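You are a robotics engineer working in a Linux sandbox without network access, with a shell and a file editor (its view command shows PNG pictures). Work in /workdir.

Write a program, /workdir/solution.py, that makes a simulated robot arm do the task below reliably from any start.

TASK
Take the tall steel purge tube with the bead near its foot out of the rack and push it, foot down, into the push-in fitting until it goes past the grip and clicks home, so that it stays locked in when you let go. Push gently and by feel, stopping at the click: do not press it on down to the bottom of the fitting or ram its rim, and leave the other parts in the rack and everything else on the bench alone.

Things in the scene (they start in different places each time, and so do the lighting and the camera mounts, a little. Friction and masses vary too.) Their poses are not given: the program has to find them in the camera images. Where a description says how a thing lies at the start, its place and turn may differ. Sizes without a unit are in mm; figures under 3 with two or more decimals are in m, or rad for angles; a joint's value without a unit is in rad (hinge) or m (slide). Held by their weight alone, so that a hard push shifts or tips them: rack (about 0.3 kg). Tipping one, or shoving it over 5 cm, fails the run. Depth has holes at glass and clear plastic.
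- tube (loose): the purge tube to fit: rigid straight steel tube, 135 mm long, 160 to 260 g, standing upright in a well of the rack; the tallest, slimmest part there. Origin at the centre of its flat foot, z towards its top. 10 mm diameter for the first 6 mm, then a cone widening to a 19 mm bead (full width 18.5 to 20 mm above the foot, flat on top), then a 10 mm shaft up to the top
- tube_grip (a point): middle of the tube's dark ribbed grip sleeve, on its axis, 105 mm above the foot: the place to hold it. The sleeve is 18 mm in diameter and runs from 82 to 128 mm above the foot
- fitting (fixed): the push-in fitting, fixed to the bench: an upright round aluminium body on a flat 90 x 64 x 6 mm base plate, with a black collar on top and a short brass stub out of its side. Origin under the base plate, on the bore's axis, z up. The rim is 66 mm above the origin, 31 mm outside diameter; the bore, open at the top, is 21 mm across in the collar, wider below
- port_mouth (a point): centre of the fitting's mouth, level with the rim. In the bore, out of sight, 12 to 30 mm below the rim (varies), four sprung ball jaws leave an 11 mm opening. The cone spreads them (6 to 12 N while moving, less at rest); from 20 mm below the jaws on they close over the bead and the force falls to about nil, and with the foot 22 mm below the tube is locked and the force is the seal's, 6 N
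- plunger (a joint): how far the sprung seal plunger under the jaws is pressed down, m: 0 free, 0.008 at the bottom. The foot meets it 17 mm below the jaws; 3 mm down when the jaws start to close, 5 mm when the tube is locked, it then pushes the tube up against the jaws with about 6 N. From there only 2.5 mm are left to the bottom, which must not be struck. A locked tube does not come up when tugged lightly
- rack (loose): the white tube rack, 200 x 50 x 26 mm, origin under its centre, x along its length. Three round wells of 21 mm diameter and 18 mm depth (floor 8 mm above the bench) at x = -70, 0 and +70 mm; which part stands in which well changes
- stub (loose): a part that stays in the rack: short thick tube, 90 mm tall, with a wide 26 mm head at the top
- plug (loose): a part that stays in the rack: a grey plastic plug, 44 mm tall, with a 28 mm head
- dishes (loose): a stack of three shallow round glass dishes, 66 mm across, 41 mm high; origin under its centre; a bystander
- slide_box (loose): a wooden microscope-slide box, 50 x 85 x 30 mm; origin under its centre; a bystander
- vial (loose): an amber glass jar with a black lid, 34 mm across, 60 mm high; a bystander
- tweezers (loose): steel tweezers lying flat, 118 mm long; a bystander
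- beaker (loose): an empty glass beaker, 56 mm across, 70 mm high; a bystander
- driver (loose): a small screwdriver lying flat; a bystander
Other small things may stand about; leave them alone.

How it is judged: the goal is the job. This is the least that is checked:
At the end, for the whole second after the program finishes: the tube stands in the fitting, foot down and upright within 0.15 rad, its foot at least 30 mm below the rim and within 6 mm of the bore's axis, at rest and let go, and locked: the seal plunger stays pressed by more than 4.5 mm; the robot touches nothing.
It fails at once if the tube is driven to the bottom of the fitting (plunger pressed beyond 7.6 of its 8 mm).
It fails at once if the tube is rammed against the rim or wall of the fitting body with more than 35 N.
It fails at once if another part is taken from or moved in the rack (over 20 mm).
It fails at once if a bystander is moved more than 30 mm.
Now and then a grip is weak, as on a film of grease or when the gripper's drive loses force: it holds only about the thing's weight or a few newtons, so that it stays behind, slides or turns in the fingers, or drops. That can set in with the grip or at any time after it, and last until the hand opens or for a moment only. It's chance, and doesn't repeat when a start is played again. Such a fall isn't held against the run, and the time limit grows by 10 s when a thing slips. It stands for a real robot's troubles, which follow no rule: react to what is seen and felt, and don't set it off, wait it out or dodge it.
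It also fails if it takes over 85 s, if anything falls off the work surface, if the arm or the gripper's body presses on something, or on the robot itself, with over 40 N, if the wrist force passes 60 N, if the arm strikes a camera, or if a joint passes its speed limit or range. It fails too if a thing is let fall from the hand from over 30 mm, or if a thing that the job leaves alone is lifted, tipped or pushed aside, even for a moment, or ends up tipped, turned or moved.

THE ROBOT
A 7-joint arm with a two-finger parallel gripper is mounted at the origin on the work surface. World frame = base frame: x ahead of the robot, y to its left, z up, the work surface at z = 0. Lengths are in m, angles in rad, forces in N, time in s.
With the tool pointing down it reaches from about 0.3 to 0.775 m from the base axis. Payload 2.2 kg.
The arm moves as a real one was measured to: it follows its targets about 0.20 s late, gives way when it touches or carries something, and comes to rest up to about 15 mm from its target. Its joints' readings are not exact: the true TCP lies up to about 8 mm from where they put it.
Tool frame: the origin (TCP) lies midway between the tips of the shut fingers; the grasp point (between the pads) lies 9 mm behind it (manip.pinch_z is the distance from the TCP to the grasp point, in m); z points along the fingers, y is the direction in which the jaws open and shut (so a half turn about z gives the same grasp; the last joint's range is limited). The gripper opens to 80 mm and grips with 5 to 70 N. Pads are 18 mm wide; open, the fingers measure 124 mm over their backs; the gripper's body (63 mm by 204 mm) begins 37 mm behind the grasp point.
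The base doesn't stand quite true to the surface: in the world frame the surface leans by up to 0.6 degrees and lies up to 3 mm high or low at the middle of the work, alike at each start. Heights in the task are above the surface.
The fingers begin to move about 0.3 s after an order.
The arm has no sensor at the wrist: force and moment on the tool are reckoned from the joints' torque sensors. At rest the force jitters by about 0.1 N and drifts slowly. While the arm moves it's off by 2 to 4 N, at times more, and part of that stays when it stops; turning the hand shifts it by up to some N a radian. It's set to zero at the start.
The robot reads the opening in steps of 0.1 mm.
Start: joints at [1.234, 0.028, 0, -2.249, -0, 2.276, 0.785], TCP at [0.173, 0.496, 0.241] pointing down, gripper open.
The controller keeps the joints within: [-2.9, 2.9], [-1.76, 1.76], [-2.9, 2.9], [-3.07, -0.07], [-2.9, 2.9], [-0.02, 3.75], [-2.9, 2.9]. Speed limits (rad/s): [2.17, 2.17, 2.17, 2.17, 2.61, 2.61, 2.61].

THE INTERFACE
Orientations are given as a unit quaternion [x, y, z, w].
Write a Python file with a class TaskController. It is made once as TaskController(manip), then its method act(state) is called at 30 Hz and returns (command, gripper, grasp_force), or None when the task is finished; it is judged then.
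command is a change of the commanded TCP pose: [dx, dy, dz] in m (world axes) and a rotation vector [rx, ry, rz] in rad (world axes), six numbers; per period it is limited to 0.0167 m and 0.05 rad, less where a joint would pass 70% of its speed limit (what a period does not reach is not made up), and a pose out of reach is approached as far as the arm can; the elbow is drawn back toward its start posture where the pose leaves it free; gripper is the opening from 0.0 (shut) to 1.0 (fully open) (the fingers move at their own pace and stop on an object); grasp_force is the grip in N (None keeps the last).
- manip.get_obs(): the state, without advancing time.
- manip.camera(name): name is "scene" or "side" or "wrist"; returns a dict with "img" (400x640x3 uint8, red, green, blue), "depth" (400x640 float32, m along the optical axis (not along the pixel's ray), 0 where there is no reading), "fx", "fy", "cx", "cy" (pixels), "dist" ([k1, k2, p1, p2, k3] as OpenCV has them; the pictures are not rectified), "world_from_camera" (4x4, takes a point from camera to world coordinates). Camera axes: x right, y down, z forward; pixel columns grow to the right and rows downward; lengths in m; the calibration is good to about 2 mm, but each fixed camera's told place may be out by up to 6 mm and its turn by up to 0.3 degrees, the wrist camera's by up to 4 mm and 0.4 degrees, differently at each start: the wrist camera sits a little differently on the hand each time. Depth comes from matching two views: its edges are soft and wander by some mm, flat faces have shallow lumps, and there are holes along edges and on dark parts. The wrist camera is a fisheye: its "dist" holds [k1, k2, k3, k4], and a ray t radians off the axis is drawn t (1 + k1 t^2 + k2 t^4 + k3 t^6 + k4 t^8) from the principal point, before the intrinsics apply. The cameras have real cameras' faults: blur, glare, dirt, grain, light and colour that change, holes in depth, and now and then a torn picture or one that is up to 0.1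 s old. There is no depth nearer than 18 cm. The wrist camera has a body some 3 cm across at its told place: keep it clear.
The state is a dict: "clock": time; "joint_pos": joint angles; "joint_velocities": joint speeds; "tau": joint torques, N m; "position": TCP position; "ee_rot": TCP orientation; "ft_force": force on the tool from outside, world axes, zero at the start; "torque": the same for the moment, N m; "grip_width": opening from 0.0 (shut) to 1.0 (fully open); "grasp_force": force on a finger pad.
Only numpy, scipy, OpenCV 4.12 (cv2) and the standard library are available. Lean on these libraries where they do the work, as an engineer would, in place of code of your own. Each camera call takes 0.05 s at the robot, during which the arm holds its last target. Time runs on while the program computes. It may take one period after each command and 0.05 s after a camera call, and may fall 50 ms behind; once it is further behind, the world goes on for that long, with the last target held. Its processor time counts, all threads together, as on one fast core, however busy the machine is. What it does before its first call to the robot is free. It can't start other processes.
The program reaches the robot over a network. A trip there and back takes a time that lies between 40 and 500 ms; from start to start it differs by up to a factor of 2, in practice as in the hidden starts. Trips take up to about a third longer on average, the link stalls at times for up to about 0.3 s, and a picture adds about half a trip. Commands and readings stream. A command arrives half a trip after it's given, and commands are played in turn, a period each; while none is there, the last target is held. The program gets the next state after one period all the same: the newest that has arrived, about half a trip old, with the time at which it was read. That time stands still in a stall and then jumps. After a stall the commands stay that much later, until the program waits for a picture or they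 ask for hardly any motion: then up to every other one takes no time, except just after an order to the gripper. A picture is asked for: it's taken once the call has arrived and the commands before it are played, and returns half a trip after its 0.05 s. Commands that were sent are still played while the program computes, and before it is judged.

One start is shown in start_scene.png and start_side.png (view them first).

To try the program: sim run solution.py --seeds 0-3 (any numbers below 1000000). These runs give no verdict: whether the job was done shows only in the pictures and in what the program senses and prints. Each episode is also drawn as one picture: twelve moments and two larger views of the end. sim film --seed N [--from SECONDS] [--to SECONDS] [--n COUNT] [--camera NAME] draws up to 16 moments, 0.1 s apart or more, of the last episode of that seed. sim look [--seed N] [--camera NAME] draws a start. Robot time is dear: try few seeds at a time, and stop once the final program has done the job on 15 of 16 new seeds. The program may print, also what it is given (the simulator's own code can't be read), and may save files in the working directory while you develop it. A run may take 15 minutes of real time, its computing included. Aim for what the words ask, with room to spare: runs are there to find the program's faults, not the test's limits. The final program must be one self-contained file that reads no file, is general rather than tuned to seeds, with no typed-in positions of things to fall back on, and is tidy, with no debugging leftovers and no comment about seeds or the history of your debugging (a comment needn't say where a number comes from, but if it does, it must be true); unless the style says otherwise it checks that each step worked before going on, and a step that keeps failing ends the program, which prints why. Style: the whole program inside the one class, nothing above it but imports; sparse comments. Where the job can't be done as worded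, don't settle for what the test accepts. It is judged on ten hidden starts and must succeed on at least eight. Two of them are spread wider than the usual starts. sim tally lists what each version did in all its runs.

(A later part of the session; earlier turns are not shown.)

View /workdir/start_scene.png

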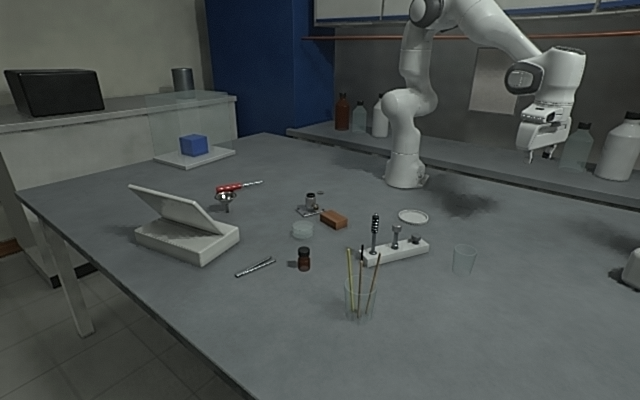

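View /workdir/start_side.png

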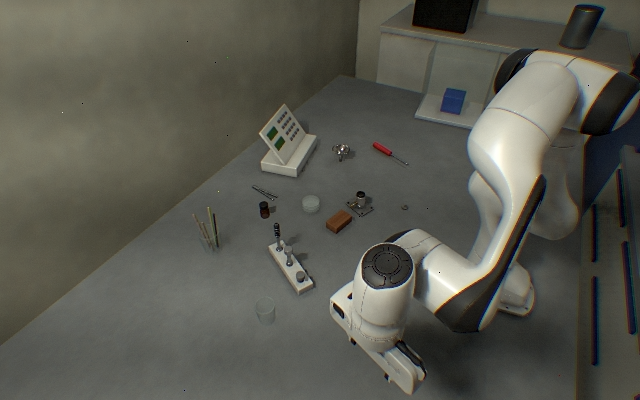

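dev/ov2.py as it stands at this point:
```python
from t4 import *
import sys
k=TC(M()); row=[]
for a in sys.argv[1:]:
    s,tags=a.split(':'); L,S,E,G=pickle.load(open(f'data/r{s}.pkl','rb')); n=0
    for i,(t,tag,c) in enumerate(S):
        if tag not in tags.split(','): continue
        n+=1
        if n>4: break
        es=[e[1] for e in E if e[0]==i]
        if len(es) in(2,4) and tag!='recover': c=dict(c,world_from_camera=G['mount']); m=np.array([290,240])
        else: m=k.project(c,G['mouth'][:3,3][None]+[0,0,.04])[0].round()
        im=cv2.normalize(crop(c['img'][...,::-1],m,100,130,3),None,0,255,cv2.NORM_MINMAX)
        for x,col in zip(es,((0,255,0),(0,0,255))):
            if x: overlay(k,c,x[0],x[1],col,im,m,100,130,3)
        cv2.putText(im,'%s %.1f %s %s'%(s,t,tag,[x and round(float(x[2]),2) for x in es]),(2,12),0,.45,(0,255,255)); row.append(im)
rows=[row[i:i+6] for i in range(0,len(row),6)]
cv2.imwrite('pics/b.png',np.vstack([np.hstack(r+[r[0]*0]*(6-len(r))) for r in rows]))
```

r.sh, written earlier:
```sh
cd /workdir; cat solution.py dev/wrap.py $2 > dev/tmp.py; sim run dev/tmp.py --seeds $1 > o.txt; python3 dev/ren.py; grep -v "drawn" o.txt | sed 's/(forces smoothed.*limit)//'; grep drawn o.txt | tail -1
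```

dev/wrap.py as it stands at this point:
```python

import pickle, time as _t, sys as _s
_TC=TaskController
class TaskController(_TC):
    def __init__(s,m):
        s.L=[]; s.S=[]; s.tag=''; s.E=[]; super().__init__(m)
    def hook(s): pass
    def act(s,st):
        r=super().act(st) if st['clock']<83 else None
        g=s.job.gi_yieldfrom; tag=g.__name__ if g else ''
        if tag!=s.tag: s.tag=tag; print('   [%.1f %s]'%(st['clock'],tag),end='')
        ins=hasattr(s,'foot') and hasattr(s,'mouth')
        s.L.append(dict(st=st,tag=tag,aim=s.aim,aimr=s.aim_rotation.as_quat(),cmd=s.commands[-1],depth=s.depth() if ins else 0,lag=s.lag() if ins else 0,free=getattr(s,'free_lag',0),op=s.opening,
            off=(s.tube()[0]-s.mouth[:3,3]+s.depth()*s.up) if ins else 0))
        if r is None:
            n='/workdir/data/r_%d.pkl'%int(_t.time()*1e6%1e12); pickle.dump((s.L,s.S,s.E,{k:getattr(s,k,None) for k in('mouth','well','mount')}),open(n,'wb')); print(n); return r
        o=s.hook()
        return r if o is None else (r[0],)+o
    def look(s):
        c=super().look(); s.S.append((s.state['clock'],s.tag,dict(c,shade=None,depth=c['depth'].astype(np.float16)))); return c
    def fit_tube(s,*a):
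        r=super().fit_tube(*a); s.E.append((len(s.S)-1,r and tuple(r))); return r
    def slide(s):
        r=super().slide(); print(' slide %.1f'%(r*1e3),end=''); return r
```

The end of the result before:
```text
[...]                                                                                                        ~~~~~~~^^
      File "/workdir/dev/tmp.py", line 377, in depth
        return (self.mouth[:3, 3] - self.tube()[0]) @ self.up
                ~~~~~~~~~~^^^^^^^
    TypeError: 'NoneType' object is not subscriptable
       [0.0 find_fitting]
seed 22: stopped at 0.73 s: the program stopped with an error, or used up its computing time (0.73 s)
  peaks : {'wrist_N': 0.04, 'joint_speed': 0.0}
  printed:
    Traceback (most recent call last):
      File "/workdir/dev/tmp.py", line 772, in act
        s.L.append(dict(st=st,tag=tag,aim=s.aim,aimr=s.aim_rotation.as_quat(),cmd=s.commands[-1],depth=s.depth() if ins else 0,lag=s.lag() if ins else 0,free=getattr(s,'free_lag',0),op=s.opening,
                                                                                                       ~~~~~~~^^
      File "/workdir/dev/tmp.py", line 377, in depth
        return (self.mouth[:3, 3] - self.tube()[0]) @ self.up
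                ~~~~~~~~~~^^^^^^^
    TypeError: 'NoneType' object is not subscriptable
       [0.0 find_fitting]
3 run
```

```bash
cd /workdir; sed -i "s/ins=hasattr(s,'foot') and hasattr(s,'mouth')/ins=s.foot is not None/; s/free=getattr(s,'free_lag',0)/free=s.free_lag or 0/" dev/wrap.py
bash dev/r.sh 14 dev/hrack.py | tee o1.txt; grep -q Traceback o1.txt || { bash dev/r.sh 15 dev/hseat.py; bash dev/r.sh 18 dev/hclick.py; bash dev/r.sh 20-22 dev/drop.py; }
```

```text
seed 14: ran (38.06 s, 0.9 s of it while the program computed)
  peaks : {'wrist_N': 4.74, 'joint_speed': 0.3}
  printed:
       [0.0 find_fitting]  3.2 s  the fitting's mouth is at [0.636 0.116 0.072]
       [3.2 find_tube]  5.4 s  the tube stands at [ 0.437 -0.318  0.014]
       [5.4 take_from_rack] slide 1.0 slide 0.7   [12.6 carry]   [15.0 enter] slide 0.3   [20.8 seat] slide 0.4   [25.2 click] 30.7 s  click: lock at 41.4 mm, foot at 41.6 mm
       [32.7 leave] 36.2 s  done: the tube holds against a tug and stands 41 mm deep
       [36.2 ]/workdir/data/r_219990589057.pkl
1 run
seed 14 drawn, picture: /workdir/pics/film_58_14.png
seed 15: ran (60.19 s, 6.72 s of it while the program computed)
  peaks : {'wrist_N': 4.05, 'joint_speed': 0.54}
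  printed:
       [0.0 find_fitting]  4.0 s  the fitting's mouth is at [ 0.646 -0.252  0.074]
       [4.0 find_tube]  6.3 s  the tube stands at [0.648 0.232 0.015]
       [6.3 take_from_rack] slide 0.9 slide 0.3   [13.6 carry]   [16.0 enter] slide 0.5   [21.9 seat] slide inf 26.6 s  the tube sits badly in the fingers and is gripped anew
       [27.4 recover]   [31.2 take_in_fitting] 37.0 s  the grip did not hold in the fitting
       [37.0 recover]Stopped: the tube was dropped and cannot be found
       [57.3 ]/workdir/data/r_220163131892.pkl
1 run
seed 15 drawn, picture: /workdir/pics/film_59_15.png
seed 18: ran (62.71 s, 2.65 s of it while the program computed)
  peaks : {'wrist_N': 6.72, 'joint_speed': 0.69}
  printed:
       [0.0 find_fitting]  2.6 s  the fitting's mouth is at [0.503 0.174 0.071]
       [2.6 find_tube]  4.5 s  the tube stands at [ 0.516 -0.133  0.014]
       [4.5 take_from_rack] slide 0.8 slide 0.3   [11.9 carry]   [13.6 enter] slide 0.3   [19.4 seat] slide 0.4   [23.4 click] 26.9 s  click: lock at 38.2 mm, foot at 41.5 mm
     slide 7.6 28.8 s  the tube slid in the fingers
       [30.6 recover]   [34.5 take_in_fitting] slide 3.0 slide 0.5 44.3 s  the tube came up with a tug
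       [45.8 seat] slide 0.7   [48.2 click] 55.5 s  click: lock at 34.7 mm, foot at 34.7 mm
       [57.6 leave] 60.9 s  done: the tube holds against a tug and stands 38 mm deep
       [60.9 ]/workdir/data/r_220362245308.pkl
1 run
seed 18 drawn, picture: /workdir/pics/film_60_18.png
seed 20: ran (71.19 s, 2.92 s of it while the program computed)
  peaks : {'wrist_N': 5.1, 'joint_speed': 0.7}
  printed:
       [0.0 find_fitting]  2.6 s  the fitting's mouth is at [0.491 0.211 0.071]
       [2.6 find_tube]  5.2 s  the tube stands at [ 0.562 -0.377  0.016]
       [5.2 take_from_rack] slide 0.3 slide 0.5   [12.1 carry]   [14.3 recover] 18.3 s  the tube lies at [ 0.566 -0.171  0.023]
       [18.3 take_from_bench] slide 8.9   [33.8 carry]   [36.6 enter] slide 0.5 44.0 s  the foot met the rim
     slide 0.2 52.5 s  the foot met the rim
     slide 0.2 61.1 s  the foot met the rim
     slide 0.1 69.8 s  the foot met the rim
    Stopped: the step enter keeps failing
       [69.8 ]/workdir/data/r_220546237469.pkl
seed 21: ran (84.47 s, 6.29 s of it while the program computed)
  peaks : {'wrist_N': 9.05, 'joint_speed': 0.7}
  printed:
       [0.0 find_fitting]  3.9 s  the fitting's mouth is at [ 0.59  -0.2    0.073]
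       [3.9 find_tube]  6.2 s  the tube stands at [0.621 0.293 0.015]
       [6.2 take_from_rack] slide 1.8 slide 0.5   [13.2 carry]   [15.3 recover] 19.3 s  the tube lies at [ 0.66  -0.193  0.008]
       [19.3 take_from_bench]   [29.8 recover] 35.8 s  the tube lies at [ 0.662 -0.203  0.014]
       [35.8 take_from_bench]   [44.2 recover] 50.1 s  the tube lies at [ 0.661 -0.202  0.006]
       [50.1 take_from_bench] slide 0.2   [63.8 carry]   [66.6 enter] slide 15.2 72.9 s  the foot met the rim
     slide 0.2 81.2 s  the foot met the rim
    /workdir/data/r_220576304265.pkl
seed 22: ran (23.22 s, 1.92 s of it while the program computed)
  peaks : {'wrist_N': 2.97, 'joint_speed': 0.31}
  printed:
       [0.0 find_fitting]  2.5 s  the fitting's mouth is at [0.536 0.26  0.072]
       [2.5 find_tube]  4.1 s  the tube stands at [ 0.602 -0.046  0.015]
       [4.1 take_from_rack] slide 0.5 slide 0.6   [11.7 carry]   [13.5 enter] slide inf   [14.0 recover] 20.4 s  the tube lies at [0.726 0.172 0.008]
    Stopped: the dropped tube lies too near other things to be gripped
       [20.4 ]/workdir/data/r_220442971383.pkl
3 run
seed 22 drawn, picture: /workdir/pics/film_63_22.png
```

```bash
cd /workdir; python3 dev/ov2.py 15:seat,recover 15:take_in_fitting 20:enter 21:enter; sim film --seed 15 --from 24 --to 40 --n 16 --camera wrist; python3 - <<'E'
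import pickle,numpy as np
L=pickle.load(open('data/r20.pkl','rb'))[0]
for l in [l for l in L if 38<l['st']['clock']<44.5][::9]: print(round(l['st']['clock'],1),round(l['depth']*1e3,1),round(l['lag']*1e3,1),(l['off']*1e3).round(1),l['st']['ft_force'].round(1),l['st']['joint_pos'].round(2))
L=pickle.load(open('data/r14.pkl','rb'))[0]
print([(round(l['st']['clock'],1),round(l['st']['grasp_force']),round(l['st']['grip_width']*80,1)) for l in L if 9.8<l['st']['clock']<12.5][::3])
E
```

View /workdir/pics/b.png

```text
picture: /workdir/pics/part_7_15.png
38.0 -74.2 -31.6 [51.4 51.3  1.1] [-1.4  2.5 -5.4] [ 0.57  0.03 -0.01 -2.52 -1.7   2.54  1.68]
38.3 -72.4 -32.1 [50.3 50.2  1.1] [-1.7  3.1 -4.8] [ 0.57  0.03 -0.01 -2.52 -1.68  2.54  1.65]
38.6 -61.7 -32.8 [41.5 42.3  0.9] [-1.5  2.7 -6.1] [ 0.57  0.02 -0.01 -2.52 -1.51  2.54  1.37]
38.9 -52.0 -27.5 [30.5 32.   0.7] [-2.8  1.5 -6.7] [ 0.56  0.02 -0.01 -2.48 -1.21  2.51  0.88]
39.2 -45.6 -21.9 [16.8 11.8  0.4] [-4.2 -1.4 -5.8] [ 0.57  0.05  0.01 -2.4  -0.96  2.35  0.41]
39.5 -39.5 -23.2 [ 3.5 -2.   0.1] [-6.6 -2.  -5.3] [ 0.59  0.12  0.02 -2.3  -0.85  2.18  0.12]
39.8 -36.0 -26.2 [-1.1 -7.3 -0. ] [-6.   0.1 -4.9] [ 0.6   0.17  0.02 -2.23 -0.81  2.1  -0.01]
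40.1 -32.2 -25.8 [-1.9 -7.  -0. ] [-5.2  0.6 -4.5] [ 0.61  0.18  0.01 -2.22 -0.81  2.09 -0.02]
40.4 -29.0 -24.8 [-2.8 -8.6 -0.1] [-3.7  0.6 -4.1] [ 0.63  0.19 -0.   -2.22 -0.81  2.09 -0.02]
40.7 -25.8 -23.9 [-3.6 -9.9 -0.1] [-3.4  0.2 -4.5] [ 0.64  0.2  -0.02 -2.22 -0.81  2.09 -0.02]
41.0 -22.5 -23.0 [ -4.1 -10.1  -0.1] [-4.   0.1 -3.3] [ 0.66  0.21 -0.03 -2.22 -0.81  2.09 -0.02]
41.3 -18.6 -22.6 [-3.1 -6.8 -0.1] [-4.5 -0.4 -3.9] [ 0.67  0.22 -0.04 -2.2  -0.8   2.09 -0.02]
41.6 -14.5 -22.5 [-1.8 -3.8 -0. ] [-4.2  0.2 -4.4] [ 0.68  0.24 -0.05 -2.19 -0.79  2.1  -0.02]
41.9 -10.2 -22.6 [-0.7 -1.7 -0. ] [-3.4 -0.6 -4.7] [ 0.69  0.25 -0.06 -2.18 -0.78  2.1  -0.02]
42.2 -5.9 -22.6 [-0.1 -0.6 -0. ] [-4.4 -1.6 -5.2] [ 0.7   0.26 -0.08 -2.18 -0.78  2.11 -0.02]
42.5 -2.2 -23.0 [ 0.1 -0.2  0. ] [-3.6 -1.2 -5.1] [ 0.71  0.27 -0.09 -2.18 -0.78  2.12 -0.02]
42.8 0.3 -22.8 [0.1 0.1 0. ] [-3.7 -0.4 -4.9] [ 0.72  0.28 -0.1  -2.18 -0.78  2.13 -0.02]
43.1 2.9 -22.6 [0.2 0.2 0. ] [-3.6 -0.8 -4.5] [ 0.73  0.28 -0.11 -2.18 -0.77  2.13 -0.02]
43.4 4.4 -21.5 [ 0.5 -0.1  0. ] [-4.3 -1.2 -3.7] [ 0.74  0.29 -0.12 -2.18 -0.77  2.14 -0.02]
43.7 4.6 -19.0 [ 0.9 -0.4  0. ] [-4.5 -1.3 -2.3] [ 0.75  0.29 -0.13 -2.18 -0.77  2.14 -0.02]
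44.0 4.8 -16.4 [ 1.3 -0.7  0. ] [-4.7 -1.3 -0.9] [ 0.76  0.29 -0.14 -2.18 -0.77  2.14 -0.02]
44.3 4.8 -14.2 [ 1.6 -0.9  0. ] [-4.7 -1.6 -0.2] [ 0.77  0.29 -0.15 -2.18 -0.77  2.14 -0.02]
[(9.8, 0, 63.6), (9.9, 0, 53.7), (10.0, 0, 43.7), (10.1, 0, 33.8), (10.2, 0, 23.8), (10.3, 40, 17.0), (10.4, 40, 17.0), (11.0, 0, 18.8), (11.1, 0, 18.8), (11.2, 0, 18.8), (11.3, 0, 18.8), (11.4, 0, 18.8), (11.5, 40, 17.0), (11.6, 40, 17.0), (11.7, 40, 17.0), (12.2, 40, 17.0), (12.3, 40, 17.0), (12.4, 40, 17.0), (12.5, 40, 17.0)]
```

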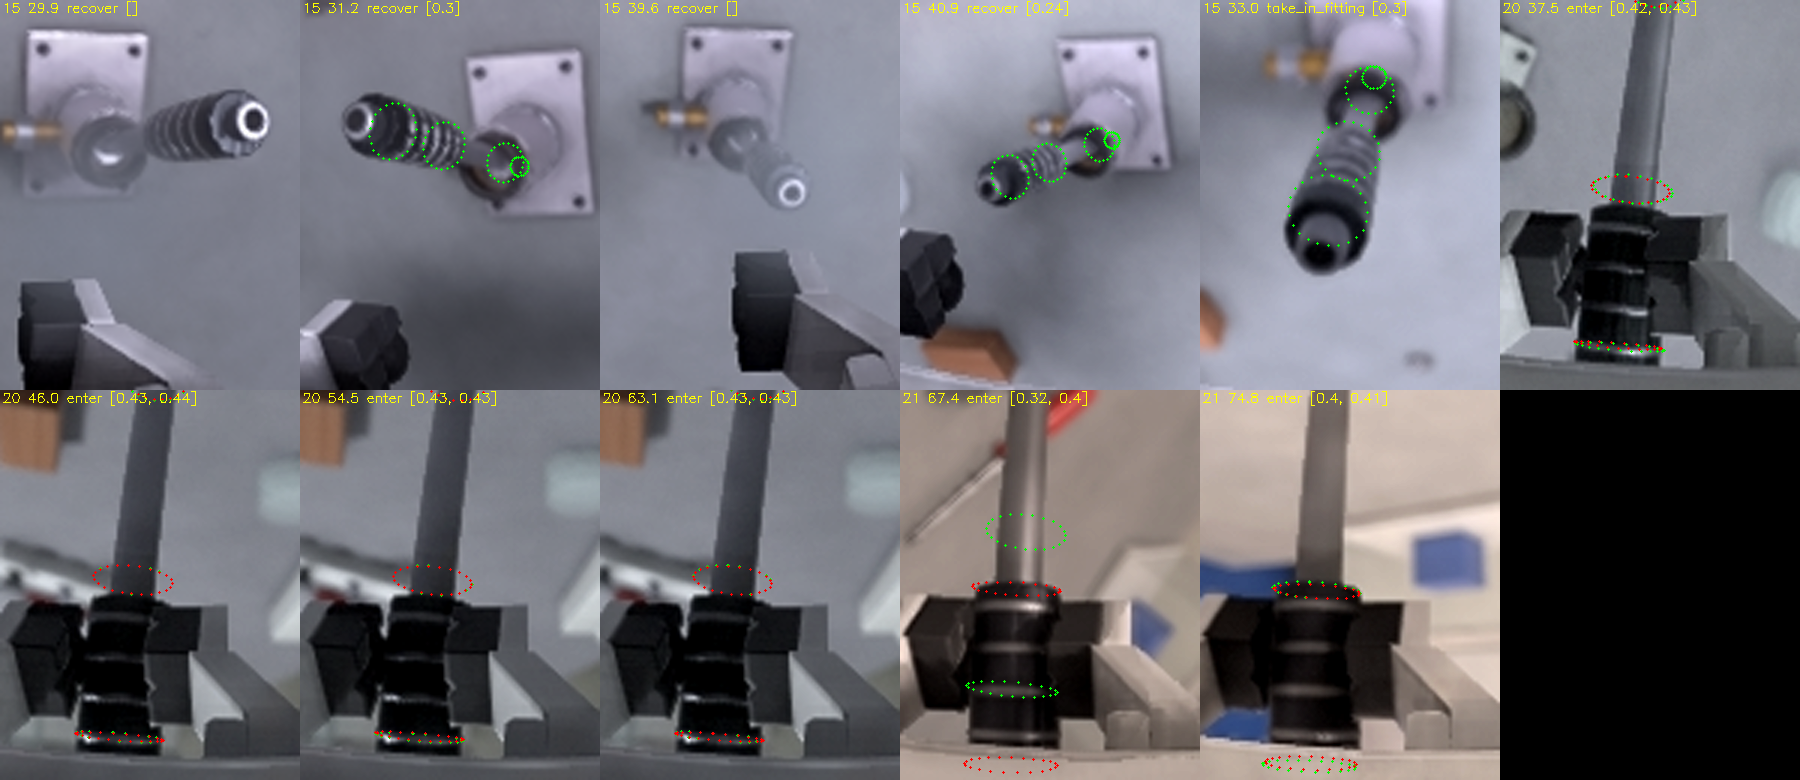

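View /workdir/pics/part_7_15.png

```bash
cd /workdir; python3 - <<'E'
import pickle,numpy as np
from scipy.spatial.transform import Rotation as R
L,S,E,G=pickle.load(open('data/r15.pkl','rb'))
for i,e in E:
    if S[i][1] in('recover','take_in_fitting') and S[i][0]<42: print(S[i][0],e and (((e[0]-G['mouth'][:3,3])*1e3).round(1),e[1].round(2),round(e[2],2)))
for l in [l for l in L if 33<l['st']['clock']<37.5][::4]:
    st=l['st']; print(round(st['clock'],1),((l['aim']-st['position'])*1e3).round(1),l['op'],round(st['grasp_force']),round(st['grip_width']*80,1),st['ft_force'].round(1),st['joint_pos'].round(2))
E
```

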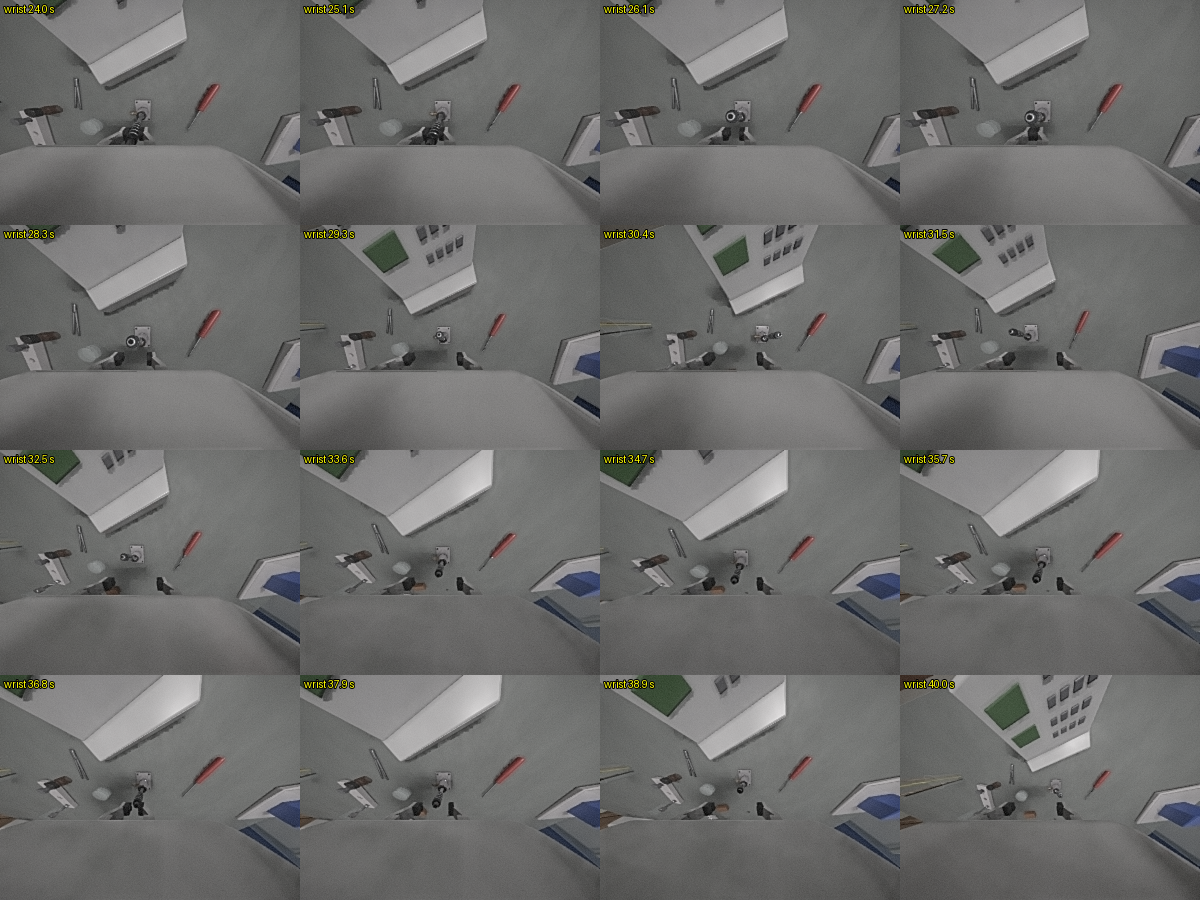

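```text
31.25 (array([-13. ,   3.7, -45.4]), array([ 0.36, -0.04,  0.93]), np.float64(0.3))
32.975 (array([ -5.7,  -0.4, -34.2]), array([ 0.31, -0.08,  0.95]), np.float64(0.3))
40.875 (array([-15.6,  -2.2, -43.5]), array([ 0.35, -0.  ,  0.94]), np.float64(0.24))
33.6 [-20.1   8.  -30.5] 1.0 0 80.0 [-0.2 -2.1  3. ] [-0.33  1.1  -0.03 -0.66 -0.04  1.47  0.61]
33.8 [-17.2   5.8 -31.4] 1.0 0 80.0 [-0.4 -2.1  2.8] [-0.33  1.1  -0.03 -0.66 -0.04  1.47  0.61]
33.9 [-13.4   2.9 -34.4] 1.0 0 80.0 [-0.6 -2.6  2.6] [-0.33  1.1  -0.03 -0.66 -0.04  1.46  0.61]
34.0 [-12.    1.7 -36.5] 1.0 0 80.0 [-0.7 -2.3  2.1] [-0.33  1.11 -0.03 -0.65 -0.04  1.46  0.61]
34.2 [-14.4   3.6 -37.2] 1.0 0 80.0 [-1.2 -2.5  2.4] [-0.34  1.13 -0.03 -0.6  -0.04  1.45  0.61]
34.3 [-18.1   7.5 -37.4] 1.0 0 80.0 [-1.3 -2.8  3.7] [-0.34  1.16 -0.03 -0.56 -0.04  1.45  0.61]
34.4 [-20.   10.3 -37.4] 1.0 0 80.0 [-0.1 -2.6  2.9] [-0.34  1.18 -0.03 -0.54 -0.04  1.45  0.61]
34.6 [-20.1  10.8 -36.9] 1.0 0 80.0 [-0.2 -2.7  3. ] [-0.34  1.18 -0.03 -0.54 -0.04  1.45  0.61]
34.7 [-19.3  10.6 -35.1] 1.0 0 80.0 [ 0.2 -2.9  3.1] [-0.34  1.18 -0.03 -0.54 -0.04  1.45  0.61]
34.8 [-17.5   9.9 -31.3] 1.0 0 80.0 [ 1.  -3.7  1.3] [-0.34  1.18 -0.03 -0.55 -0.04  1.45  0.61]
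35.0 [-16.6   9.3 -29.4] 1.0 0 80.0 [ 1.1 -3.5  1.6] [-0.34  1.18 -0.03 -0.55 -0.04  1.45  0.61]
35.1 [-16.5   9.1 -29.2] 1.0 0 80.0 [ 0.9 -3.4  1.8] [-0.34  1.18 -0.03 -0.55 -0.04  1.45  0.61]
35.2 [-15.1   7.9 -30.1] 1.0 0 80.0 [ 0.4 -3.2  0.3] [-0.34  1.18 -0.03 -0.55 -0.04  1.43  0.61]
35.4 [-13.9   6.4 -32.2] 1.0 0 80.0 [ 0.  -3.7  1.3] [-0.34  1.19 -0.03 -0.53 -0.03  1.42  0.61]
35.5 [-13.5   5.1 -32.7] 1.0 0 80.0 [ 0.4 -3.2  1.2] [-0.34  1.19 -0.03 -0.52 -0.03  1.41  0.61]
35.6 [-13.    4.1 -32.1] 1.0 0 80.0 [ 0.6 -3.2  1.5] [-0.34  1.19 -0.03 -0.52 -0.03  1.4   0.61]
35.8 [-12.7   3.5 -31.6] 0.0 0 80.0 [ 0.8 -3.   1.6] [-0.34  1.2  -0.03 -0.52 -0.03  1.4   0.61]
35.9 [-12.3   3.  -31.5] 0.0 0 80.0 [ 0.6 -3.   1.7] [-0.35  1.2  -0.02 -0.52 -0.02  1.4   0.61]
36.0 [-12.2   2.7 -31.5] 0.0 0 80.0 [ 0.5 -2.8  1.4] [-0.35  1.2  -0.02 -0.52 -0.02  1.4   0.61]
36.2 [-12.2   2.6 -31.6] 0.0 0 78.3 [ 0.5 -2.6  1.4] [-0.35  1.2  -0.02 -0.52 -0.02  1.4   0.61]
36.3 [-12.2   2.5 -31.7] 0.0 0 66.8 [ 0.5 -2.7  1.7] [-0.35  1.2  -0.02 -0.51 -0.02  1.4   0.61]
36.4 [-12.2   2.5 -31.7] 0.0 0 53.7 [ 0.4 -2.8  1.6] [-0.35  1.2  -0.02 -0.51 -0.02  1.4   0.61]
36.6 [-12.2   2.5 -31.6] 0.0 0 40.5 [ 0.4 -2.7  1.6] [-0.35  1.2  -0.02 -0.51 -0.02  1.4   0.61]
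36.7 [-12.2   2.5 -31.6] 0.0 0 27.2 [ 0.4 -2.8  1.6] [-0.35  1.2  -0.02 -0.51 -0.02  1.4   0.61]
36.8 [-12.2   2.5 -31.6] 0.0 0 13.9 [ 0.4 -2.8  1.6] [-0.35  1.2  -0.02 -0.51 -0.02  1.4   0.61]
37.0 [-12.2   2.5 -31.7] 0.0 40 8.0 [ 0.5 -2.7  1.8] [-0.35  1.2  -0.02 -0.51 -0.02  1.4   0.61]
37.1 [-12.2   2.5 -31.7] 1.0 40 8.0 [ 0.5 -2.6  1.8] [-0.35  1.2  -0.02 -0.51 -0.02  1.4   0.61]
37.2 [-12.2   2.5 -31.7] 1.0 40 8.0 [ 0.5 -2.6  1.7] [-0.35  1.2  -0.02 -0.51 -0.02  1.4   0.61]
37.4 [-12.2   2.5 -31.7] 1.0 40 8.0 [ 0.5 -2.5  1.8] [-0.35  1.2  -0.02 -0.51 -0.02  1.4   0.61]
37.5 [-12.2   2.5 -31.7] 1.0 1 9.7 [ 0.5 -2.6  1.7] [-0.35  1.2  -0.02 -0.51 -0.02  1.4   0.61]
```

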